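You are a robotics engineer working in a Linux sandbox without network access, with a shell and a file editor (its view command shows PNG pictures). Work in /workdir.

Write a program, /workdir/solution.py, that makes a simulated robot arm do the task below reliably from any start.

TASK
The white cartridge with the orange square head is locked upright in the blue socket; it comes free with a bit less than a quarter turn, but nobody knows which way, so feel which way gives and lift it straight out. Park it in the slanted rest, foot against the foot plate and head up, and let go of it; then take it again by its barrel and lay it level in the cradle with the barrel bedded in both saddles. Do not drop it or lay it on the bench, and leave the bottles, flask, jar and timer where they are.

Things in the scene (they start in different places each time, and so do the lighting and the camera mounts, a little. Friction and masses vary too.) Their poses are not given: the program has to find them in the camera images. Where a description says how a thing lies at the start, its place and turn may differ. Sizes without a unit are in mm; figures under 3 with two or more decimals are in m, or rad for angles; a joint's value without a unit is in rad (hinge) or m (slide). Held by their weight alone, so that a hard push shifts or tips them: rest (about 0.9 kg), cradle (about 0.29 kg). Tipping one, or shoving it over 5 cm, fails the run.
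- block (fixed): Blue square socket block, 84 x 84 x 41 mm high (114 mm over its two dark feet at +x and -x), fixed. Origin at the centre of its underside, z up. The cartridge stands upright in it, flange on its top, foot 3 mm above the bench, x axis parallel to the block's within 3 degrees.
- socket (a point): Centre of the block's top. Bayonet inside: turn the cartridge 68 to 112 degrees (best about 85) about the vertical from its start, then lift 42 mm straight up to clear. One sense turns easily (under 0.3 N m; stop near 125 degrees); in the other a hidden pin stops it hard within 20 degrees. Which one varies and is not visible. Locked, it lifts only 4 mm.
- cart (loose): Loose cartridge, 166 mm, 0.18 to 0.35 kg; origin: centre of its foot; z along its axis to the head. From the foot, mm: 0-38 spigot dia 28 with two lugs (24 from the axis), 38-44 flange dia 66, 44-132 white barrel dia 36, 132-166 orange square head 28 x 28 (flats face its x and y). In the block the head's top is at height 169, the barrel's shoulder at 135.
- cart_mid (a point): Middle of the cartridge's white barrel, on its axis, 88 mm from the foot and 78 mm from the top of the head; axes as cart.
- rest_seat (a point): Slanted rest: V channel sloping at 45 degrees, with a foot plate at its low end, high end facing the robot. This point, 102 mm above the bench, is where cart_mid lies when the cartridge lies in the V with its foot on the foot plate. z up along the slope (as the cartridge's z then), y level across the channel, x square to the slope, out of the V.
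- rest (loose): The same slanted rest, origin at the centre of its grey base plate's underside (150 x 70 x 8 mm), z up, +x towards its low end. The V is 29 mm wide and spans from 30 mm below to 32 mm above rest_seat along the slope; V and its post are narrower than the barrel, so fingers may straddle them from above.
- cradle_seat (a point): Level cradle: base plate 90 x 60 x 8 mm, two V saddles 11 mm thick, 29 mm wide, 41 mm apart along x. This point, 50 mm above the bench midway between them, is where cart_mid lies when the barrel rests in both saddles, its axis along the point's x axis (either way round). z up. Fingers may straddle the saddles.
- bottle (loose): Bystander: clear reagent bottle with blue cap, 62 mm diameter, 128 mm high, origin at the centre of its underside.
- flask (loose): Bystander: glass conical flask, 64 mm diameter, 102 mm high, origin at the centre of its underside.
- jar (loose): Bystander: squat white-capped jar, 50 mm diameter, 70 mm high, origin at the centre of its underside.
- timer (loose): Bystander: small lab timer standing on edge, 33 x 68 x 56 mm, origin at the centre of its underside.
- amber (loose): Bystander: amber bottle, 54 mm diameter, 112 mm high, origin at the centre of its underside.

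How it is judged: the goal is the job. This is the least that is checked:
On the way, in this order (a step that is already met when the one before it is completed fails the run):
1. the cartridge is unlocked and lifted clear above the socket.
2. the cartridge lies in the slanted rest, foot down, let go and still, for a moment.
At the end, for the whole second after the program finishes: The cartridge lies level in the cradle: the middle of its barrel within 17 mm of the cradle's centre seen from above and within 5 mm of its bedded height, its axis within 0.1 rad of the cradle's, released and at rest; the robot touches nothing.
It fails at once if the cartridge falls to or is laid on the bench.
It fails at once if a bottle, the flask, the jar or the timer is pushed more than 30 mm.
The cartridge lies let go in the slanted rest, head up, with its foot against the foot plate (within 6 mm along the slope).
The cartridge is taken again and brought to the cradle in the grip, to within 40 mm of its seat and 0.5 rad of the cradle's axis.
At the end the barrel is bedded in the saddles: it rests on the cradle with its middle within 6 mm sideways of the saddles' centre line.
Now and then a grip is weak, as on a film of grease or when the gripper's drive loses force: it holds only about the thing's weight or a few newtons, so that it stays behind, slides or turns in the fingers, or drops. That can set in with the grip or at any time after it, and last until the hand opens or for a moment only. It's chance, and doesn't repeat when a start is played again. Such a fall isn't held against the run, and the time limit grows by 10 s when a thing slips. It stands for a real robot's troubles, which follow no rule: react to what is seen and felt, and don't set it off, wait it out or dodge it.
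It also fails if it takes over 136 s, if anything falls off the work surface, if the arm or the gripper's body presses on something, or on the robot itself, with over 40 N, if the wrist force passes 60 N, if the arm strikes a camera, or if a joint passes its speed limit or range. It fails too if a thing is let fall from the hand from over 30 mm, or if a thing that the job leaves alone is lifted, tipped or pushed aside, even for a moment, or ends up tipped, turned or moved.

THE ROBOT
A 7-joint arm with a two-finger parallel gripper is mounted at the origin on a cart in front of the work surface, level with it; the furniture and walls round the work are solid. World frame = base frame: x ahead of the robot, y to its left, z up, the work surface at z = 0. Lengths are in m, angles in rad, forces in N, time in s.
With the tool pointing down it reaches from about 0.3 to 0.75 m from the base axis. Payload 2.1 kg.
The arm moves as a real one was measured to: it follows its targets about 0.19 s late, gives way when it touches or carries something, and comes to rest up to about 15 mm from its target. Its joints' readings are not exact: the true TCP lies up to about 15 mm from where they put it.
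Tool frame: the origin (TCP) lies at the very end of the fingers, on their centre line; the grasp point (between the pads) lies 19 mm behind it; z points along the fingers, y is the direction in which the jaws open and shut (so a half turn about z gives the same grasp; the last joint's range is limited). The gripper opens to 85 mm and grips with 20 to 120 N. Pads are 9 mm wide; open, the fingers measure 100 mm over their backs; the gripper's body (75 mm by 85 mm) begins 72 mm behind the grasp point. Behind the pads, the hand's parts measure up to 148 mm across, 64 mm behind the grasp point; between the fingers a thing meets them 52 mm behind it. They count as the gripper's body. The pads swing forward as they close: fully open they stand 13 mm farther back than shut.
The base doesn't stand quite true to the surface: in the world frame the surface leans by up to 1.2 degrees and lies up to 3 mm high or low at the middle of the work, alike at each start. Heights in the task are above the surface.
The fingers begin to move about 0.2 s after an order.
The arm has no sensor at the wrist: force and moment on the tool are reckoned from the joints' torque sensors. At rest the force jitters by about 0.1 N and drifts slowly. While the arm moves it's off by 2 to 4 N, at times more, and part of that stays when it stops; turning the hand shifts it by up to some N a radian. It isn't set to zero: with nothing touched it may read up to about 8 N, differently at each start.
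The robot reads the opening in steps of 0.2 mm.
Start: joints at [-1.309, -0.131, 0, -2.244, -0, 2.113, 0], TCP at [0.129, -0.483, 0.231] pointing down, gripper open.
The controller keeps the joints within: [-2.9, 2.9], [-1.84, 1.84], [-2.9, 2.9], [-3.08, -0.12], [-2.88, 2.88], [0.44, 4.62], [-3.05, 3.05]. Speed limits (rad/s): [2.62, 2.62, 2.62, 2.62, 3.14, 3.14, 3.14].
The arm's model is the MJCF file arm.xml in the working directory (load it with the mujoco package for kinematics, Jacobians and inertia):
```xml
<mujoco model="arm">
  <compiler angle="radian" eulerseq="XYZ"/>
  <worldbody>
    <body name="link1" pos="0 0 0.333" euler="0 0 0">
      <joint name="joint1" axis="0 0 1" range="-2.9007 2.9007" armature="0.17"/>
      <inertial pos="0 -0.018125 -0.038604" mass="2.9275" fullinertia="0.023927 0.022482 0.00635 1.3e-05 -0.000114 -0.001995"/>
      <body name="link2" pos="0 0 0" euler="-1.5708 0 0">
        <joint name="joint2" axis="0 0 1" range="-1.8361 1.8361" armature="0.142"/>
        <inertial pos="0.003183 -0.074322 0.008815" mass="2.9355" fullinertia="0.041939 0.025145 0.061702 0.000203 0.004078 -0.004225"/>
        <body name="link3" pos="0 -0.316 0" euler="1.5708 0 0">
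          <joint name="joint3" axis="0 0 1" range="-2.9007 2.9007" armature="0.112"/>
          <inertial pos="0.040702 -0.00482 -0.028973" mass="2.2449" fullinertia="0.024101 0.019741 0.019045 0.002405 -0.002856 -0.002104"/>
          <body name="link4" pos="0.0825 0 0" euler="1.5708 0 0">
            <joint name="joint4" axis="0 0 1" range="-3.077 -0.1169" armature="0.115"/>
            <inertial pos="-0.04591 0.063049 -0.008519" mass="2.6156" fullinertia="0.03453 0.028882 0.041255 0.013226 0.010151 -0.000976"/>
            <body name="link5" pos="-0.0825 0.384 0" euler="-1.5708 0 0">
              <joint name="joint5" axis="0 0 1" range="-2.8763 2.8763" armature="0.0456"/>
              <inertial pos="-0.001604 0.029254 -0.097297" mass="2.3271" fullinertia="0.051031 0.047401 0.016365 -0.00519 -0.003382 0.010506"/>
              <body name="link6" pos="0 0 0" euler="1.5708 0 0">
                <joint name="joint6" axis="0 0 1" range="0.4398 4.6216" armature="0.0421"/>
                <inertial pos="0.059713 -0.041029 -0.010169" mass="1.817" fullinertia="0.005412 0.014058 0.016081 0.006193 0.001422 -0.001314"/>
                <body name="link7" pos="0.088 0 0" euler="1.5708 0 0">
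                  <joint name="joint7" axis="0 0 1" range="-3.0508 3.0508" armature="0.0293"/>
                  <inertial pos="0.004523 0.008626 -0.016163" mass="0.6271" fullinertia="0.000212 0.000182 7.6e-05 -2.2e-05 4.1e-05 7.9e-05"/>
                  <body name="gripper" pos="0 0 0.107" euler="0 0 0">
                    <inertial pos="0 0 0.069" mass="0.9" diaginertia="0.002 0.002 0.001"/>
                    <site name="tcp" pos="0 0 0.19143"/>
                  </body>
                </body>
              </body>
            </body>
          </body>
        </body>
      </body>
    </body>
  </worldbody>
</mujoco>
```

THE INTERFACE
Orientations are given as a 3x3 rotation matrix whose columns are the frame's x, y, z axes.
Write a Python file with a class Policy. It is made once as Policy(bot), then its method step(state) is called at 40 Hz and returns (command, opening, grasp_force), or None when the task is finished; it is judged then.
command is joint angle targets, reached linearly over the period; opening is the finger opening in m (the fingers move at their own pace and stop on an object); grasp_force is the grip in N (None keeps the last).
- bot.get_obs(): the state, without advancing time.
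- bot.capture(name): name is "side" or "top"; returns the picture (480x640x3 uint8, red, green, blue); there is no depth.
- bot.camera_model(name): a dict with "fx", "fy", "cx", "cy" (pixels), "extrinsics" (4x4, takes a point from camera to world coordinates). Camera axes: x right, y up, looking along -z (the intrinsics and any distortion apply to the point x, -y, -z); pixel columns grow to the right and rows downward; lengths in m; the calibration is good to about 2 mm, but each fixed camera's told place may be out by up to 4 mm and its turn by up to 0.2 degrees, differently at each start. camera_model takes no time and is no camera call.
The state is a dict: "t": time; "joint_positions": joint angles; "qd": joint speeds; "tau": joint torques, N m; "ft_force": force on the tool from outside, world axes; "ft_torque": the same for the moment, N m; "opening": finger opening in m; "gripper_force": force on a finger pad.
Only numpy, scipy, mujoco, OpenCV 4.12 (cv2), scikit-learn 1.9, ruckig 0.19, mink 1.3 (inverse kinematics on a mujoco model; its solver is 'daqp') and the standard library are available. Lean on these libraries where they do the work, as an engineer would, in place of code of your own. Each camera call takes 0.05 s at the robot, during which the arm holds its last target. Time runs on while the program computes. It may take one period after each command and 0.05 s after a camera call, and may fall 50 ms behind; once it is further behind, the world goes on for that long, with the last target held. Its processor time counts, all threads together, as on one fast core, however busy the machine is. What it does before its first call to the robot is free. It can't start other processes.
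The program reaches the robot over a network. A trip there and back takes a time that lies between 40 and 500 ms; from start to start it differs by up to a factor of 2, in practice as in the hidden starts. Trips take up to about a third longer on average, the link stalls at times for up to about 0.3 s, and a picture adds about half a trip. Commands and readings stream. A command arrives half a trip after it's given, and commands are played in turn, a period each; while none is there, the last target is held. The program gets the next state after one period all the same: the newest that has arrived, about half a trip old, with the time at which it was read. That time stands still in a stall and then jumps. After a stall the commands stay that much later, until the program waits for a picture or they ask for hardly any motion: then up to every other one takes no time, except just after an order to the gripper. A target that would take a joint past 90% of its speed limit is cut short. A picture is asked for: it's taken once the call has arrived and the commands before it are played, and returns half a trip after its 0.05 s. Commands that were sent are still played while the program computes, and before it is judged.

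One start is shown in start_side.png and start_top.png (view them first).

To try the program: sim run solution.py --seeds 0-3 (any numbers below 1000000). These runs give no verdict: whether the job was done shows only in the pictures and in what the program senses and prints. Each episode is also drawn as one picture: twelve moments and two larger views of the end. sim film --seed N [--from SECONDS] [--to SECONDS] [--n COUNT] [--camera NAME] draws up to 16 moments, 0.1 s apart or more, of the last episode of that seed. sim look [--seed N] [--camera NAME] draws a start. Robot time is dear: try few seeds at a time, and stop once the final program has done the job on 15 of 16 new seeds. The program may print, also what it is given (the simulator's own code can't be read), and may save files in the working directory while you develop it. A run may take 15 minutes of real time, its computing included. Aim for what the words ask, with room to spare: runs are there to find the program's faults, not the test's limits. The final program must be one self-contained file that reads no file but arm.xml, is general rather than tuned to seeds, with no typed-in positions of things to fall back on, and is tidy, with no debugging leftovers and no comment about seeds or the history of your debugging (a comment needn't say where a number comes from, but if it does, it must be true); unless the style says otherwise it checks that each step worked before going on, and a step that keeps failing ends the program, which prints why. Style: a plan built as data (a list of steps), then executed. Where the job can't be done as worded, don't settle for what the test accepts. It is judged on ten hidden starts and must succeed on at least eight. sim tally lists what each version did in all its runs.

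View /workdir/start_side.png

View /workdir/start_top.png

```bash
cd /workdir; ls -la; sim --help; sim run --help; sim look --help; sim film --help; nproc; free -g
```

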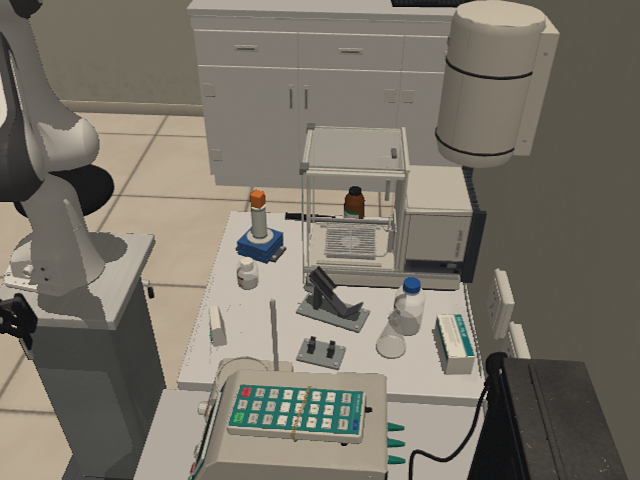

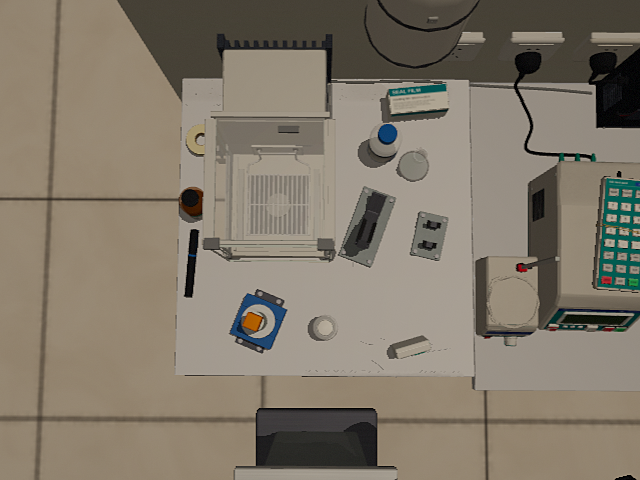

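```text
total 720
drwxr-xr-x  3 agent agent   4096 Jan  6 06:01 .
drwxr-xr-x 23 root  root    4096 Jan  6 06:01 ..
-rw-r--r--  1 agent agent   2519 Jan  1  1970 arm.xml
drwxr-xr-x  2 agent agent   4096 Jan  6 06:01 pics
-rw-r--r--  1 agent agent 363736 Jan  1  1970 start_side.png
-rw-r--r--  1 agent agent 353792 Jan  1  1970 start_top.png
usage: sim [-h] {run,look,film,tally} ...

positional arguments:
  {run,look,film,tally}

options:
  -h, --help            show this help message and exit
usage: sim run [-h] [--seeds SEEDS] [--film] program

positional arguments:
  program

options:
  -h, --help     show this help message and exit
  --seeds SEEDS
  --film
usage: sim look [-h] [--seed SEED] [--camera CAMERA]

options:
  -h, --help       show this help message and exit
  --seed SEED
  --camera CAMERA
usage: sim film [-h] [--seed SEED] [--from START] [--to STOP] [--n N]
                [--camera CAMERA]

options:
  -h, --help       show this help message and exit
  --seed SEED
  --from START
  --to STOP
  --n N
  --camera CAMERA
4
               total        used        free      shared  buff/cache   available
Mem:               7           0           6           0           0           7
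Swap:              0           0           0
```

```bash
cd /workdir; for s in 1 2; do time sim look --seed $s; done; sim look --seed 3 --camera top; sim look --seed 3 --camera foo; ls pics; sim tally; python -c "import matplotlib; print(matplotlib.__version__)"
```

```text
picture: /workdir/pics/look_1.png
picture: /workdir/pics/look_2.png
picture: /workdir/pics/look_3.png
look_1.png
look_2.png
look_3.png
no runs yet

real	0m42.103s
user	0m0.048s
sys	0m0.026s

real	0m17.330s
user	0m0.031s
sys	0m0.015s
refused: cameras: side, top
Traceback (most recent call last):
  File "<string>", line 1, in <module>
    import matplotlib; print(matplotlib.__version__)
    ^^^^^^^^^^^^^^^^^
ModuleNotFoundError: No module named 'matplotlib'
```

View /workdir/pics/look_1.png

View /workdir/pics/look_2.png

View /workdir/pics/look_3.png

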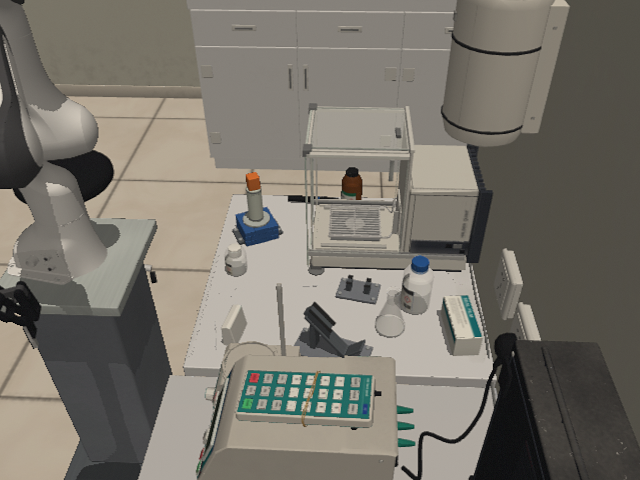

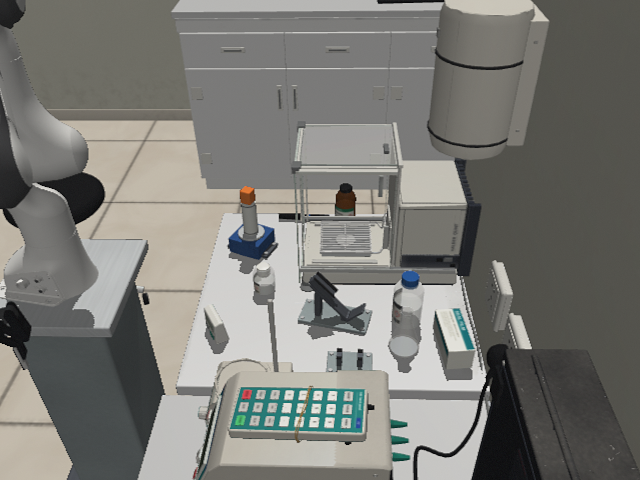

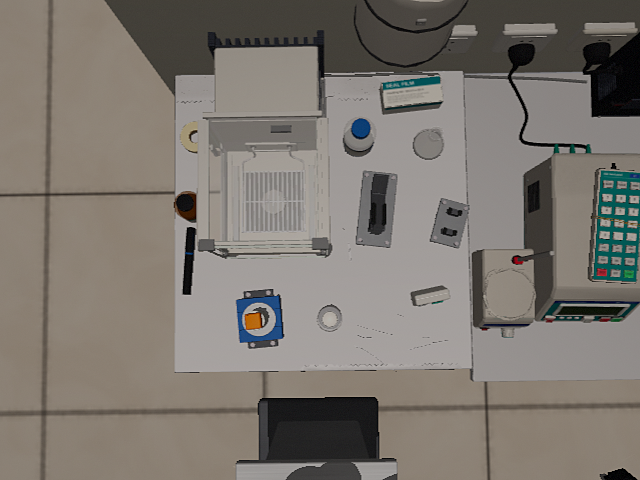

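```bash
cd /workdir; mkdir -p data; cat > probe.py <<'E'
import numpy as np, pickle, os, time
class Policy:
    def __init__(s,bot): s.bot=bot
    def step(s,st):
        b=s.bot; d={'st':st}
        for n in('side','top'):
            d[n]=b.capture(n); d[n+'_m']=b.camera_model(n); print(n,b.get_obs()['t'])
        d['top2']=b.capture('top')
        k='%.5f'%d['top_m']['extrinsics'][0][3]
        print(k, st if False else '')
        pickle.dump(d,open('data/s_%s.pkl'%k,'wb'))
        return None
E
time sim run probe.py --seeds 0-11; ls data
```

```text
seed 0: ran (3.28 s)
  peaks (forces smoothed over 0.04 s; joint_speed as a share of its limit): {'wrist_N': 0.06, 'joint_speed': 0.0}
  printed:
    side 0.45
    top 1.0667
    0.48069 
seed 1: ran (2.93 s)
  peaks (forces smoothed over 0.04 s; joint_speed as a share of its limit): {'wrist_N': 0.06, 'joint_speed': 0.0}
  printed:
    side 0.3583
    top 0.9083
    0.48292 
seed 2: ran (2.84 s)
  peaks (forces smoothed over 0.04 s; joint_speed as a share of its limit): {'wrist_N': 0.06, 'joint_speed': 0.0}
  printed:
    side 0.35
    top 0.85
    0.46763 
seed 3: ran (2.92 s)
  peaks (forces smoothed over 0.04 s; joint_speed as a share of its limit): {'wrist_N': 0.06, 'joint_speed': 0.0}
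  printed:
    side 0.375
    top 0.925
    0.48308 
seed 4: ran (3.16 s)
  peaks (forces smoothed over 0.04 s; joint_speed as a share of its limit): {'wrist_N': 0.06, 'joint_speed': 0.0}
  printed:
    side 0.425
    top 1.0333
    0.48469 
seed 5: ran (2.69 s)
  peaks (forces smoothed over 0.04 s; joint_speed as a share of its limit): {'wrist_N': 0.06, 'joint_speed': 0.0}
  printed:
    side 0.3
    top 0.775
    0.45868 
seed 6: ran (3.13 s)
  peaks (forces smoothed over 0.04 s; joint_speed as a share of its limit): {'wrist_N': 0.06, 'joint_speed': 0.0}
  printed:
    side 0.4333
    top 0.95
    0.46734 
seed 7: ran (2.57 s)
  peaks (forces smoothed over 0.04 s; joint_speed as a share of its limit): {'wrist_N': 0.06, 'joint_speed': 0.0}
  printed:
    side 0.2917
    top 0.7167
    0.48472 
seed 8: ran (3.55 s, 0.22 s of it while the program computed)
  peaks (forces smoothed over 0.04 s; joint_speed as a share of its limit): {'wrist_N': 0.06, 'joint_speed': 0.0}
  printed:
    side 0.4833
    top 1.1833
    0.45753 
seed 9: ran (3.05 s, 0.33 s of it while the program computed)
  peaks (forces smoothed over 0.04 s; joint_speed as a share of its limit): {'wrist_N': 0.06, 'joint_speed': 0.0}
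  printed:
    side 0.325
    top 0.775
    0.45499 
seed 10: ran (2.85 s)
  peaks (forces smoothed over 0.04 s; joint_speed as a share of its limit): {'wrist_N': 0.06, 'joint_speed': 0.0}
  printed:
    side 0.3667
    top 0.8667
    0.47116 
seed 11: ran (3.21 s, 0.06 s of it while the program computed)
  peaks (forces smoothed over 0.04 s; joint_speed as a share of its limit): {'wrist_N': 0.06, 'joint_speed': 0.0}
  printed:
    side 0.4583
    top 1.1083
    0.46048 
12 run
s_0.45499.pkl
s_0.45753.pkl
s_0.45868.pkl
s_0.46048.pkl
s_0.46734.pkl
s_0.46763.pkl
s_0.47116.pkl
s_0.48069.pkl
s_0.48292.pkl
s_0.48308.pkl
s_0.48469.pkl
s_0.48472.pkl

real	0m54.765s
user	0m0.042s
sys	0m0.016s
```

```bash
cd /workdir/data; i=0; for k in 0.48069 0.48292 0.46763 0.48308 0.48469 0.45868 0.46734 0.48472 0.45753 0.45499 0.47116 0.46048; do mv s_$k.pkl start$i.pkl; i=$((i+1)); done; cd ..; cat > v1.py <<'E'
import pickle,numpy as np,cv2
np.set_printoptions(precision=4,suppress=True)
D=[pickle.load(open(f'data/start{i}.pkl','rb')) for i in range(12)]
print(D[0]['st']);print(D[0]['side_m']);print(D[0]['top_m']);print(D[1]['top_m'])
print(np.std(D[0]['top'].astype(float)-D[0]['top2']))
def mont(L,c): return np.vstack([np.hstack(L[i:i+c]) for i in range(0,len(L),c)])[...,::-1]
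cv2.imwrite('pics/m_top.png',mont([cv2.resize(d['top'][70:390,170:510],None,fx=1.4,fy=1.4,interpolation=cv2.INTER_CUBIC) for d in D],4))
cv2.imwrite('pics/m_side.png',mont([cv2.resize(d['side'][150:400,170:490],None,fx=1.5,fy=1.5,interpolation=cv2.INTER_CUBIC) for d in D],4))
E
python v1.py
```

View /workdir/pics/m_top.png

View /workdir/pics/m_side.png

```text
{'t': 0.0, 'joint_positions': array([-1.309 , -0.1321,  0.    , -2.2434, -0.    ,  2.1125,  0.    ]), 'qd': array([-0.0017, -0.0005, -0.0015,  0.0002,  0.0008,  0.0029,  0.0004]), 'tau': array([ -0.7515, -27.6167,  -0.7462,  24.2245,   0.4693,   2.7857,
         0.0678]), 'ft_force': array([ 1.4222,  1.2751, -2.0428]), 'ft_torque': array([ 0.2126, -0.1408,  0.0594]), 'gripper_force': 0.0, 'opening': 0.085428}
{'fx': 597.3624531021321, 'fy': 597.3624531021321, 'cx': 317.10896080968814, 'cy': 248.63929397901308, 'extrinsics': array([[ 0.9993,  0.0008,  0.0378,  0.6283],
       [ 0.0291,  0.6233, -0.7814, -1.0443],
       [-0.0242,  0.7819,  0.6229,  0.9032],
       [ 0.    ,  0.    ,  0.    ,  1.    ]])}
{'fx': 703.4203439580114, 'fy': 703.4203439580114, 'cx': 316.0667965156296, 'cy': 241.4249668107231, 'extrinsics': array([[ 0.0041,  0.9961, -0.0886,  0.4807],
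       [-1.    ,  0.0048,  0.0071,  0.0114],
       [ 0.0075,  0.0886,  0.996 ,  1.3964],
       [ 0.    ,  0.    ,  0.    ,  1.    ]])}
{'fx': 703.4203439580114, 'fy': 703.4203439580114, 'cx': 316.0667965156296, 'cy': 241.4249668107231, 'extrinsics': array([[-0.0193,  0.9978, -0.0639,  0.4829],
       [-0.9997, -0.0185,  0.0135, -0.0001],
       [ 0.0123,  0.0641,  0.9979,  1.3935],
       [ 0.    ,  0.    ,  0.    ,  1.    ]])}
1.1083494438157333
```

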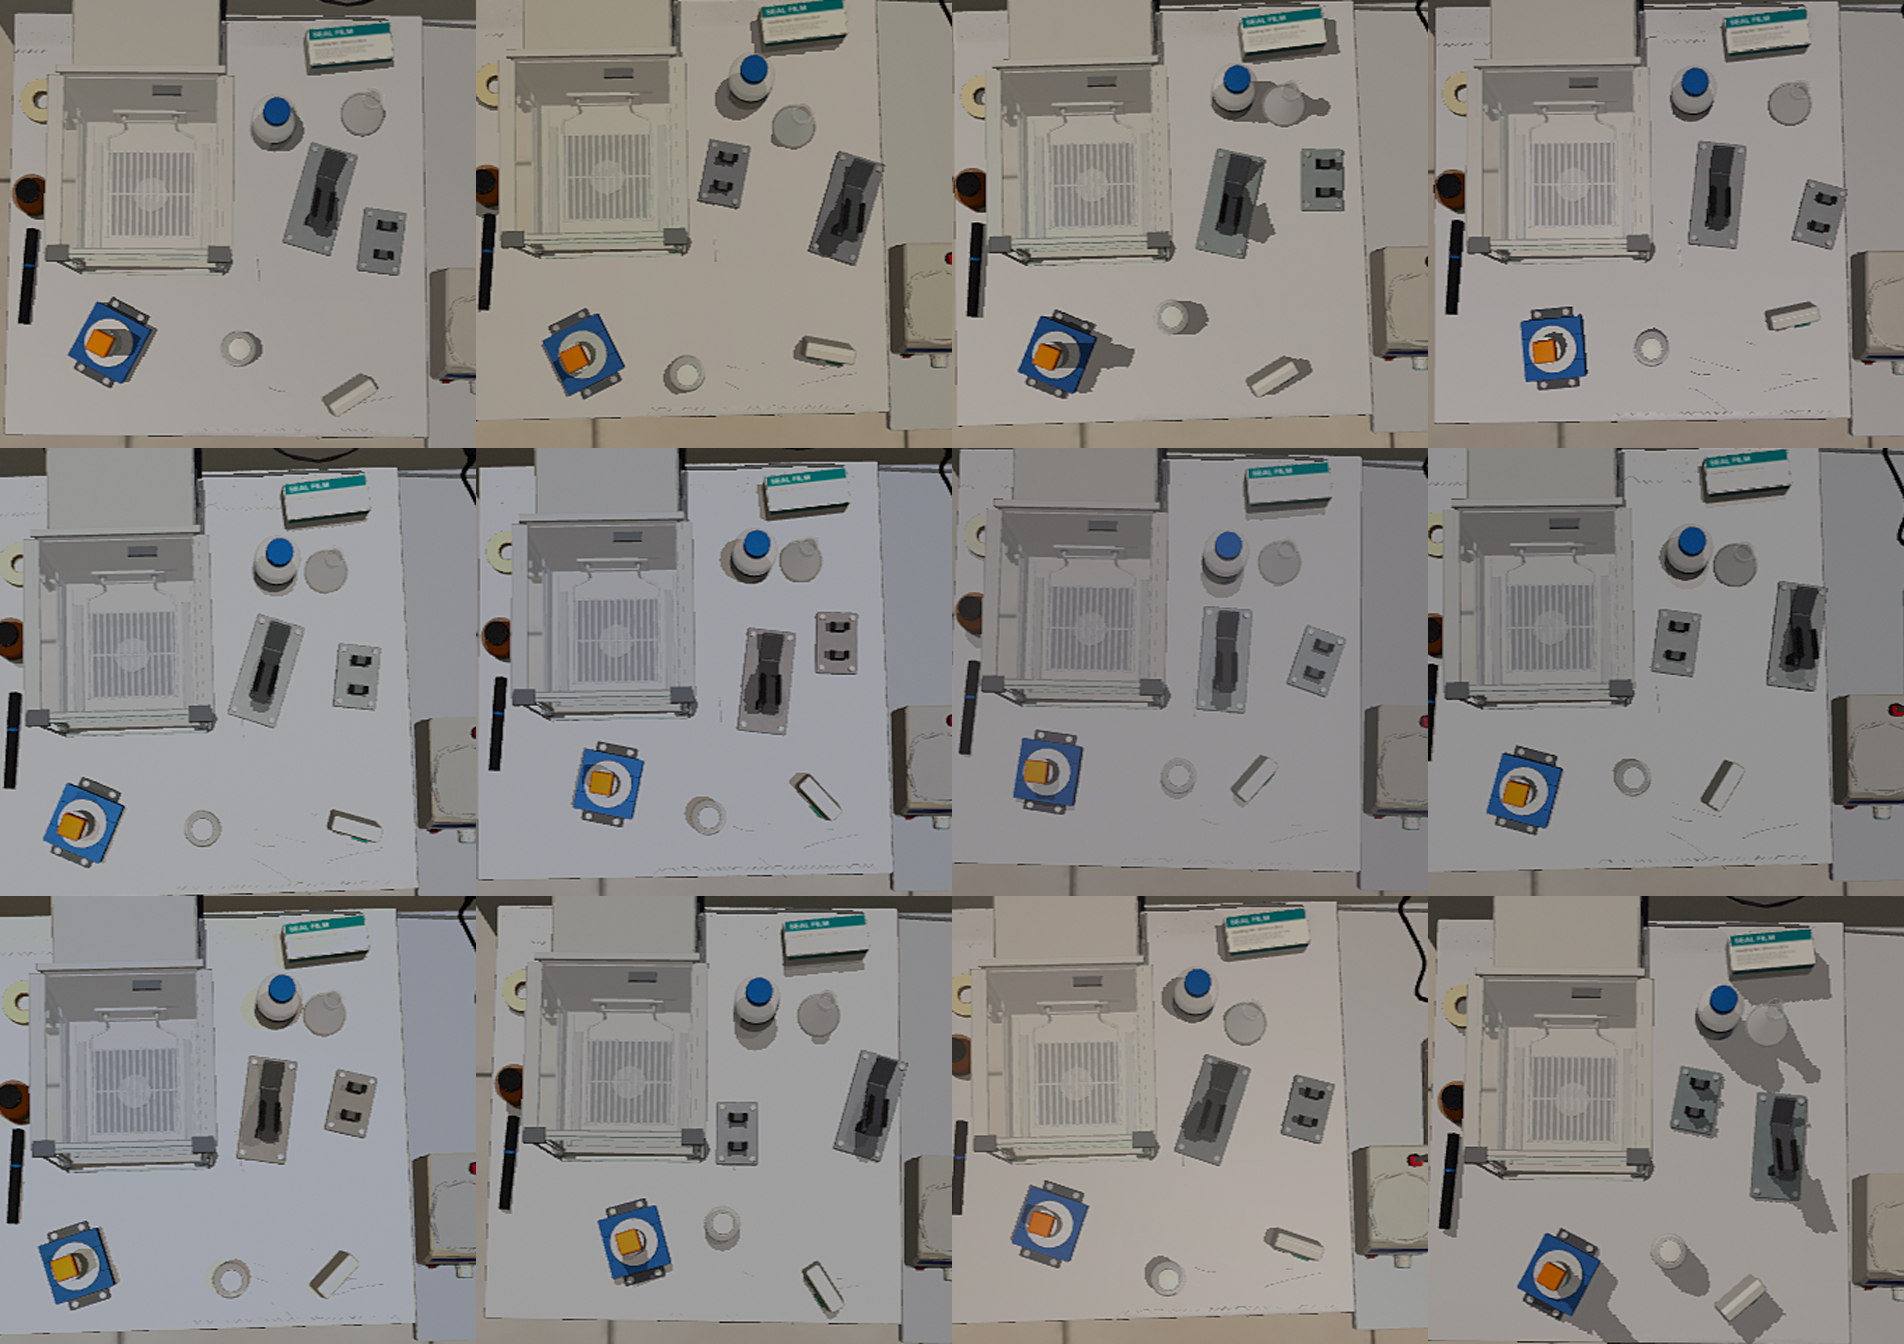

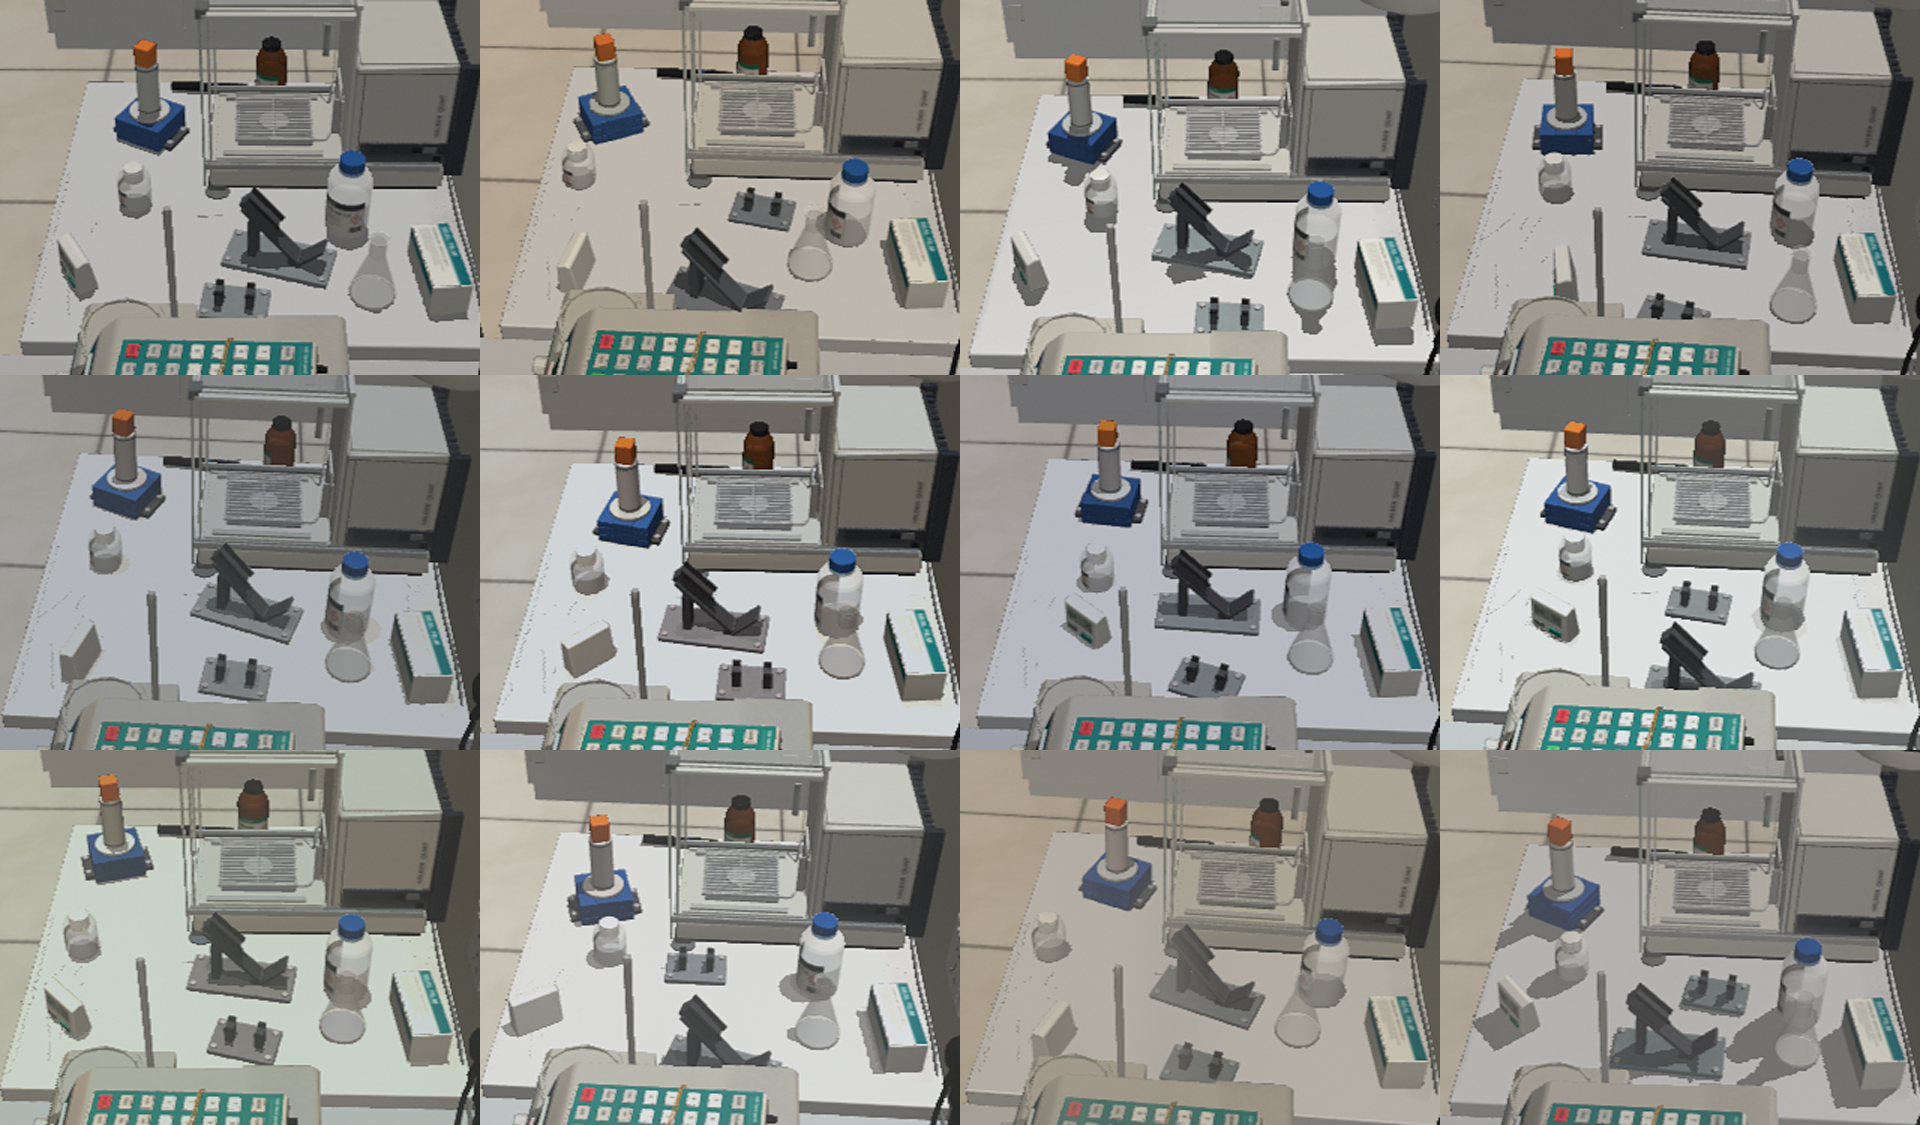

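```bash
cd /workdir; cat > dv.py <<'E'
import pickle,numpy as np,cv2
np.set_printoptions(precision=4,suppress=True,linewidth=150)
D=[pickle.load(open(f'data/start{i}.pkl','rb')) for i in range(12)]
def mont(L,c):
    L=list(L)
    while len(L)%c: L.append(np.zeros_like(L[0]))
    return np.vstack([np.hstack(L[i:i+c]) for i in range(0,len(L),c)])[...,::-1]
def proj(m,P):
    E=m['extrinsics']; c=(np.asarray(P)-E[:3,3])@E[:3,:3]
    return np.stack([m['cx']+m['fx']*c[...,0]/-c[...,2],m['cy']+m['fy']*c[...,1]/c[...,2]],-1)
def ray(m,uv):
    E=m['extrinsics']; d=E[:3,:3]@[(uv[0]-m['cx'])/m['fx'],-(uv[1]-m['cy'])/m['fy'],-1]; return E[:3,3],d/np.linalg.norm(d)
def onz(m,uv,z):
    o,d=ray(m,uv); return o+d*(z-o[2])/d[2]
def tri(d,us,ut):
    A=0;b=0
    for n,u in(('side',us),('top',ut)):
        o,r=ray(d[n+'_m'],u);M=np.eye(3)-np.outer(r,r);A=A+M;b=b+M@o
    p=np.linalg.solve(A,b);return p,np.linalg.norm(M@(p-o))
def crop(im,c,r,k):
    return cv2.resize(cv2.getRectSubPix(im,(2*r+1,2*r+1),(float(round(c[0])),float(round(c[1])))),None,fx=k,fy=k,interpolation=cv2.INTER_NEAREST)
E
cat > v2.py <<'E'
from dv import *
d=D[4]
L=[crop(d['top'],c,50,6) for c in[(230,336),(360,230),(425,233)]]+[crop(d['side'],c,50,6) for c in[(255,210),(335,295),(327,350)]]
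cv2.imwrite('pics/z.png',mont(L,3))
cv2.imwrite('pics/z2.png',mont([cv2.resize(d[n],None,fx=2,fy=2,interpolation=cv2.INTER_CUBIC) for n in('side','top')],1))
E
python v2.py
```

View /workdir/pics/z.png

View /workdir/pics/z2.png

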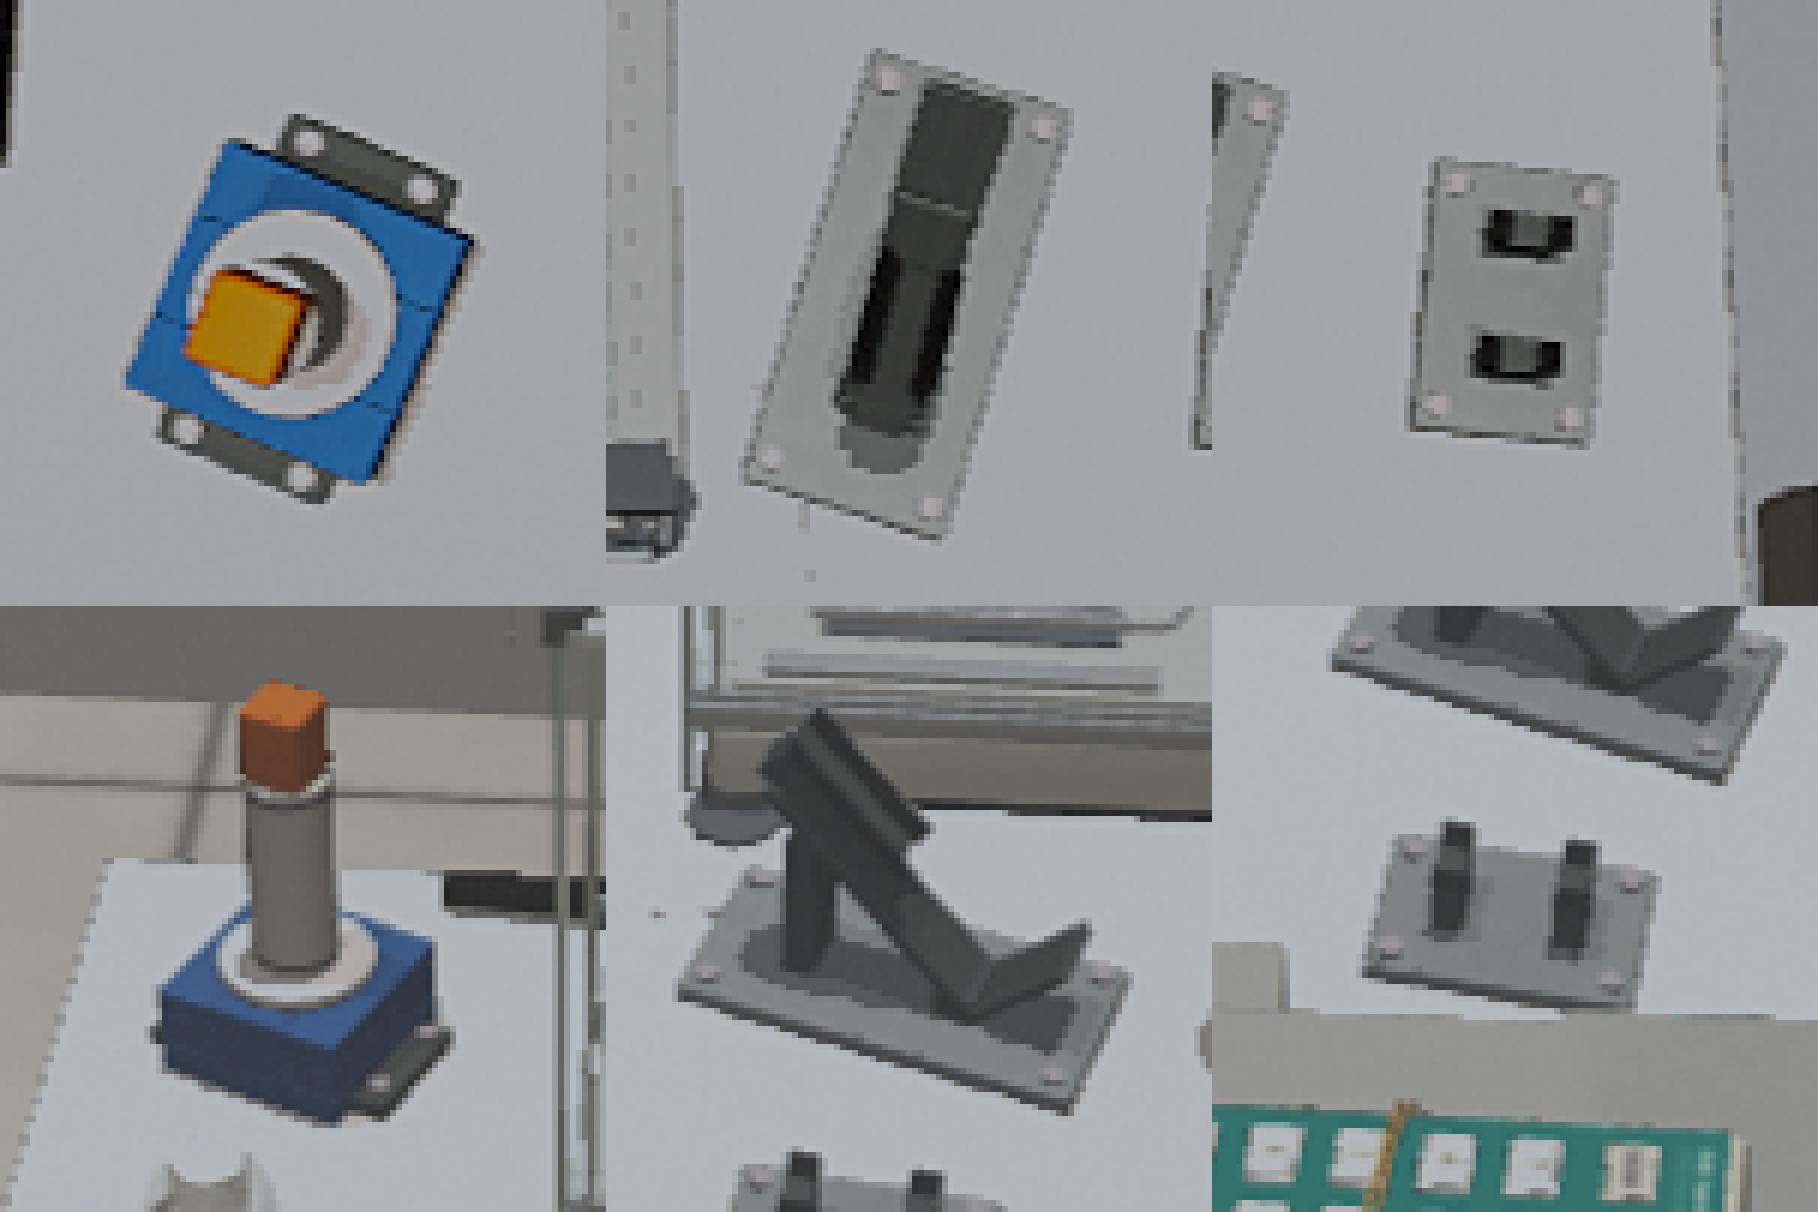

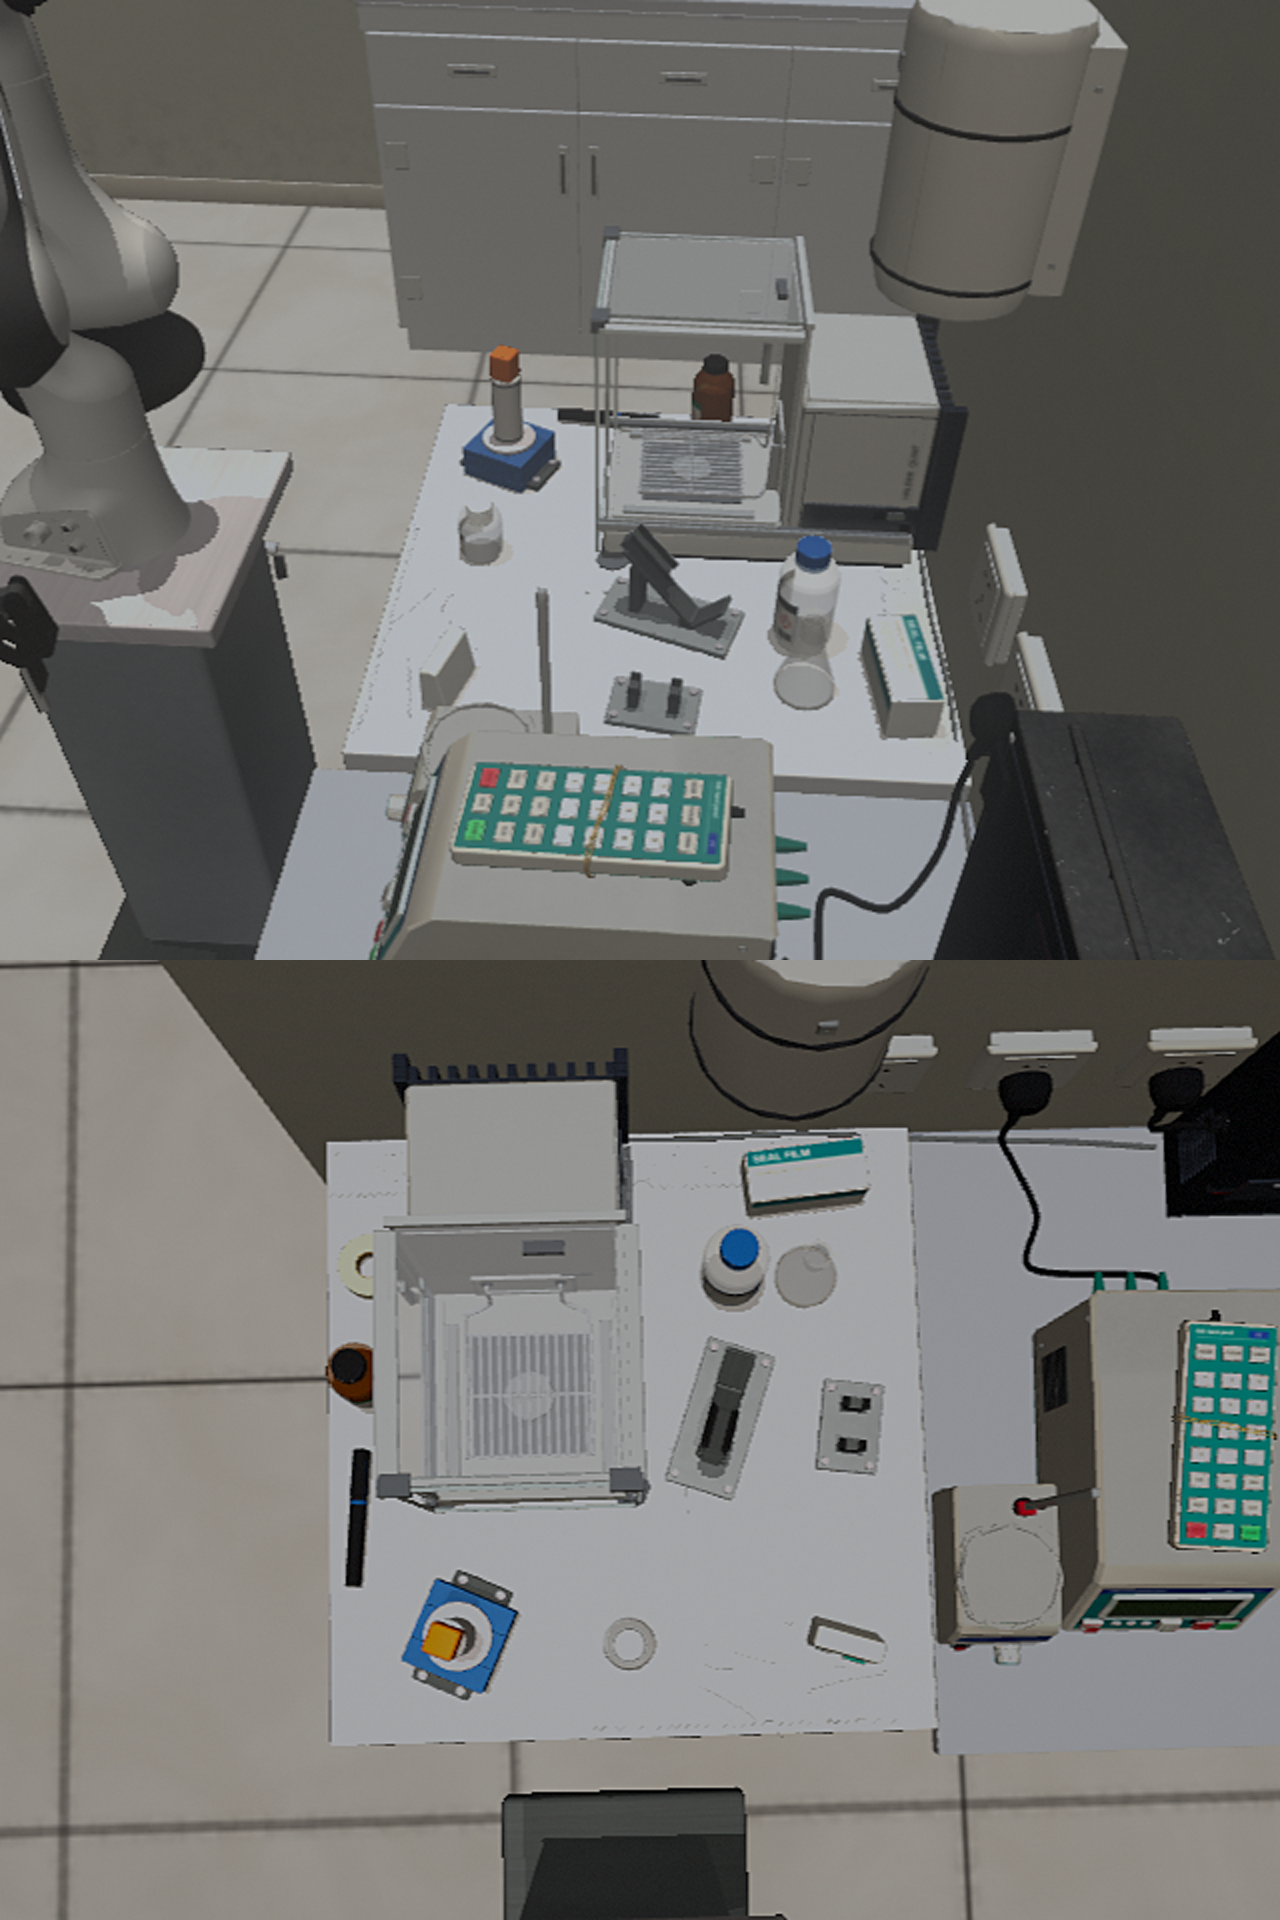

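```bash
cd /workdir; cat > v3.py <<'E'
from dv import *
d=D[4]
def T(n,s,t): print(n,*tri(d,np.array(s)/2-.25,(np.array(t)-[0,960])/2-.25))
T('cab near top',(594,314),(642,1494));T('cab far top',(606,229),(378,1498));T('cab back top',(812,324),(630,1215))
T('rod',(542,592),(1096,1492));T('instr back',(772,742),(1096,1292));T('instr front',(470,733),(1102,1555));T('head',(504,354),(441,1641));T('cap',(814,547),(740,1248))
T('table c1',(444,405),(331,1745));T('table c2',(345,751),(936,1729));T('table c3',(968,783),(907,1129))
T('red key',(489,777),(1196,1530))
for i,d in enumerate(D):
  r=[]
  for n in('side','top'):
    h=cv2.cvtColor(d[n],cv2.COLOR_RGB2HSV);m=cv2.inRange(h,(5,130,90),(28,255,255));k,l,s,c=cv2.connectedComponentsWithStats(m);j=1+np.argmax(s[1:,4]);r.append(c[j])
  print(i,*tri(d,*r),d['st']['ft_force'],d['st']['ft_torque'])
for i,(r,c) in enumerate([((320,198),(382,241)),((846,207),(724,173)),((1231,202),(1322,180)),((1718,194),(1819,214)),((266,670),(357,677)),((766,681),(836,643)),((1224,659),(1316,661)),((1797,636),(1676,643)),((266,1109),(351,1103)),((871,1105),(737,1133)),((1212,1110),(1307,1109)),((1779,1146),(1697,1100))]):
  f=lambda u:onz(D[i]['top_m'],(np.array(u)-[476*(i%4),448*(i//4)])/1.4+[170,70],.008)
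  print(i,f(r),f(c))
E
python v3.py
```

```text
cab near top [ 0.5475 -0.0225  0.3244] 0.00460443270705687
cab far top [0.5484 0.1788 0.3146] 0.0017956992084410142
cab back top [ 0.7625 -0.0206  0.3205] 0.0025806901662816326
rod [ 0.5371 -0.38    0.291 ] 0.0017990314740517625
instr back [ 0.7181 -0.4278  0.1841] 0.00326405267645921
instr front [ 0.4836 -0.4231  0.1735] 0.002385244014318635
head [0.4304 0.1515 0.1633] 0.00043188087722642826
cap [ 0.7791 -0.1242  0.1225] 0.001999826681807574
table c1 [ 0.3237  0.2811 -0.0047] 0.0017354099327569236
table c2 [ 0.3246 -0.3092 -0.0027] 0.002992269895008588
table c3 [ 0.9267 -0.3116 -0.0044] 0.0019304209488313418
red key [ 0.5065 -0.4914  0.2074] 0.002078909111309893
0 [0.4594 0.1341 0.1533] 0.0020520546564405774 [ 1.4222  1.2751 -2.0428] [ 0.2126 -0.1408  0.0594]
1 [0.4188 0.1211 0.1461] 0.002383254109471786 [-0.213  -2.2554 -0.5548] [-0.0117 -0.0018 -0.01  ]
2 [0.4282 0.1351 0.1542] 0.0013085301985575647 [-0.1194 -0.0046 -2.0298] [ 0.0262 -0.1557 -0.003 ]
3 [0.4344 0.1061 0.1502] 0.001616775337079403 [0.918  0.6854 1.4317] [-0.0154 -0.0652  0.035 ]
4 [0.4284 0.1526 0.1515] 0.0010434798740138508 [-3.0661 -0.8833 -0.5671] [-0.1494  0.437   0.1647]
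5 [0.459  0.0909 0.1556] 0.0020950819755361913 [-0.3149 -1.2791 -0.4694] [-0.4635  0.1604 -0.1197]
6 [0.4628 0.1329 0.154 ] 0.0017780702585109033 [-0.0635  2.1597  0.1198] [ 0.3319  0.0299 -0.3439]
7 [0.4383 0.1173 0.1532] 0.001985672663433024 [ 0.5452 -1.43   -0.0151] [-0.1673 -0.0592 -0.0535]
8 [0.422  0.1649 0.1475] 0.0007924526391433841 [-0.375  -0.8389  1.6663] [ 0.1353 -0.0477  0.0001]
9 [0.4406 0.0684 0.1574] 0.0044012262358537075 [-0.5665 -0.3076 -0.08  ] [ 0.0057 -0.0126  0.0345]
10 [0.4647 0.1209 0.1582] 0.002172980642257839 [1.1392 2.8314 1.6471] [-0.1472  0.3753 -0.5444]
11 [0.4214 0.0929 0.1595] 0.003998826737463105 [-1.316   1.2167 -1.5106] [ 0.0483  0.0118 -0.0311]
0 [ 0.6649 -0.1625  0.008 ] [ 0.604  -0.2501  0.008 ]
1 [ 0.6141 -0.254   0.008 ] [ 0.6656 -0.0823  0.008 ]
2 [ 0.6394 -0.1202  0.008 ] [ 0.6676 -0.253   0.008 ]
3 [ 0.6489 -0.1336  0.008 ] [ 0.6182 -0.2781  0.008 ]
4 [ 0.6334 -0.1094  0.008 ] [ 0.6195 -0.2378  0.008 ]
5 [ 0.603  -0.1378  0.008 ] [ 0.6565 -0.2408  0.008 ]
6 [ 0.6275 -0.1165  0.008 ] [ 0.6277 -0.2492  0.008 ]
7 [ 0.6507 -0.2706  0.008 ] [ 0.6429 -0.0983  0.008 ]
8 [ 0.6348 -0.1109  0.008 ] [ 0.6403 -0.2337  0.008 ]
9 [ 0.6427 -0.269   0.008 ] [ 0.6002 -0.0763  0.008 ]
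10 [ 0.6228 -0.1146  0.008 ] [ 0.6206 -0.2525  0.008 ]
11 [ 0.5969 -0.2159  0.008 ] [ 0.6613 -0.0999  0.008 ]
```

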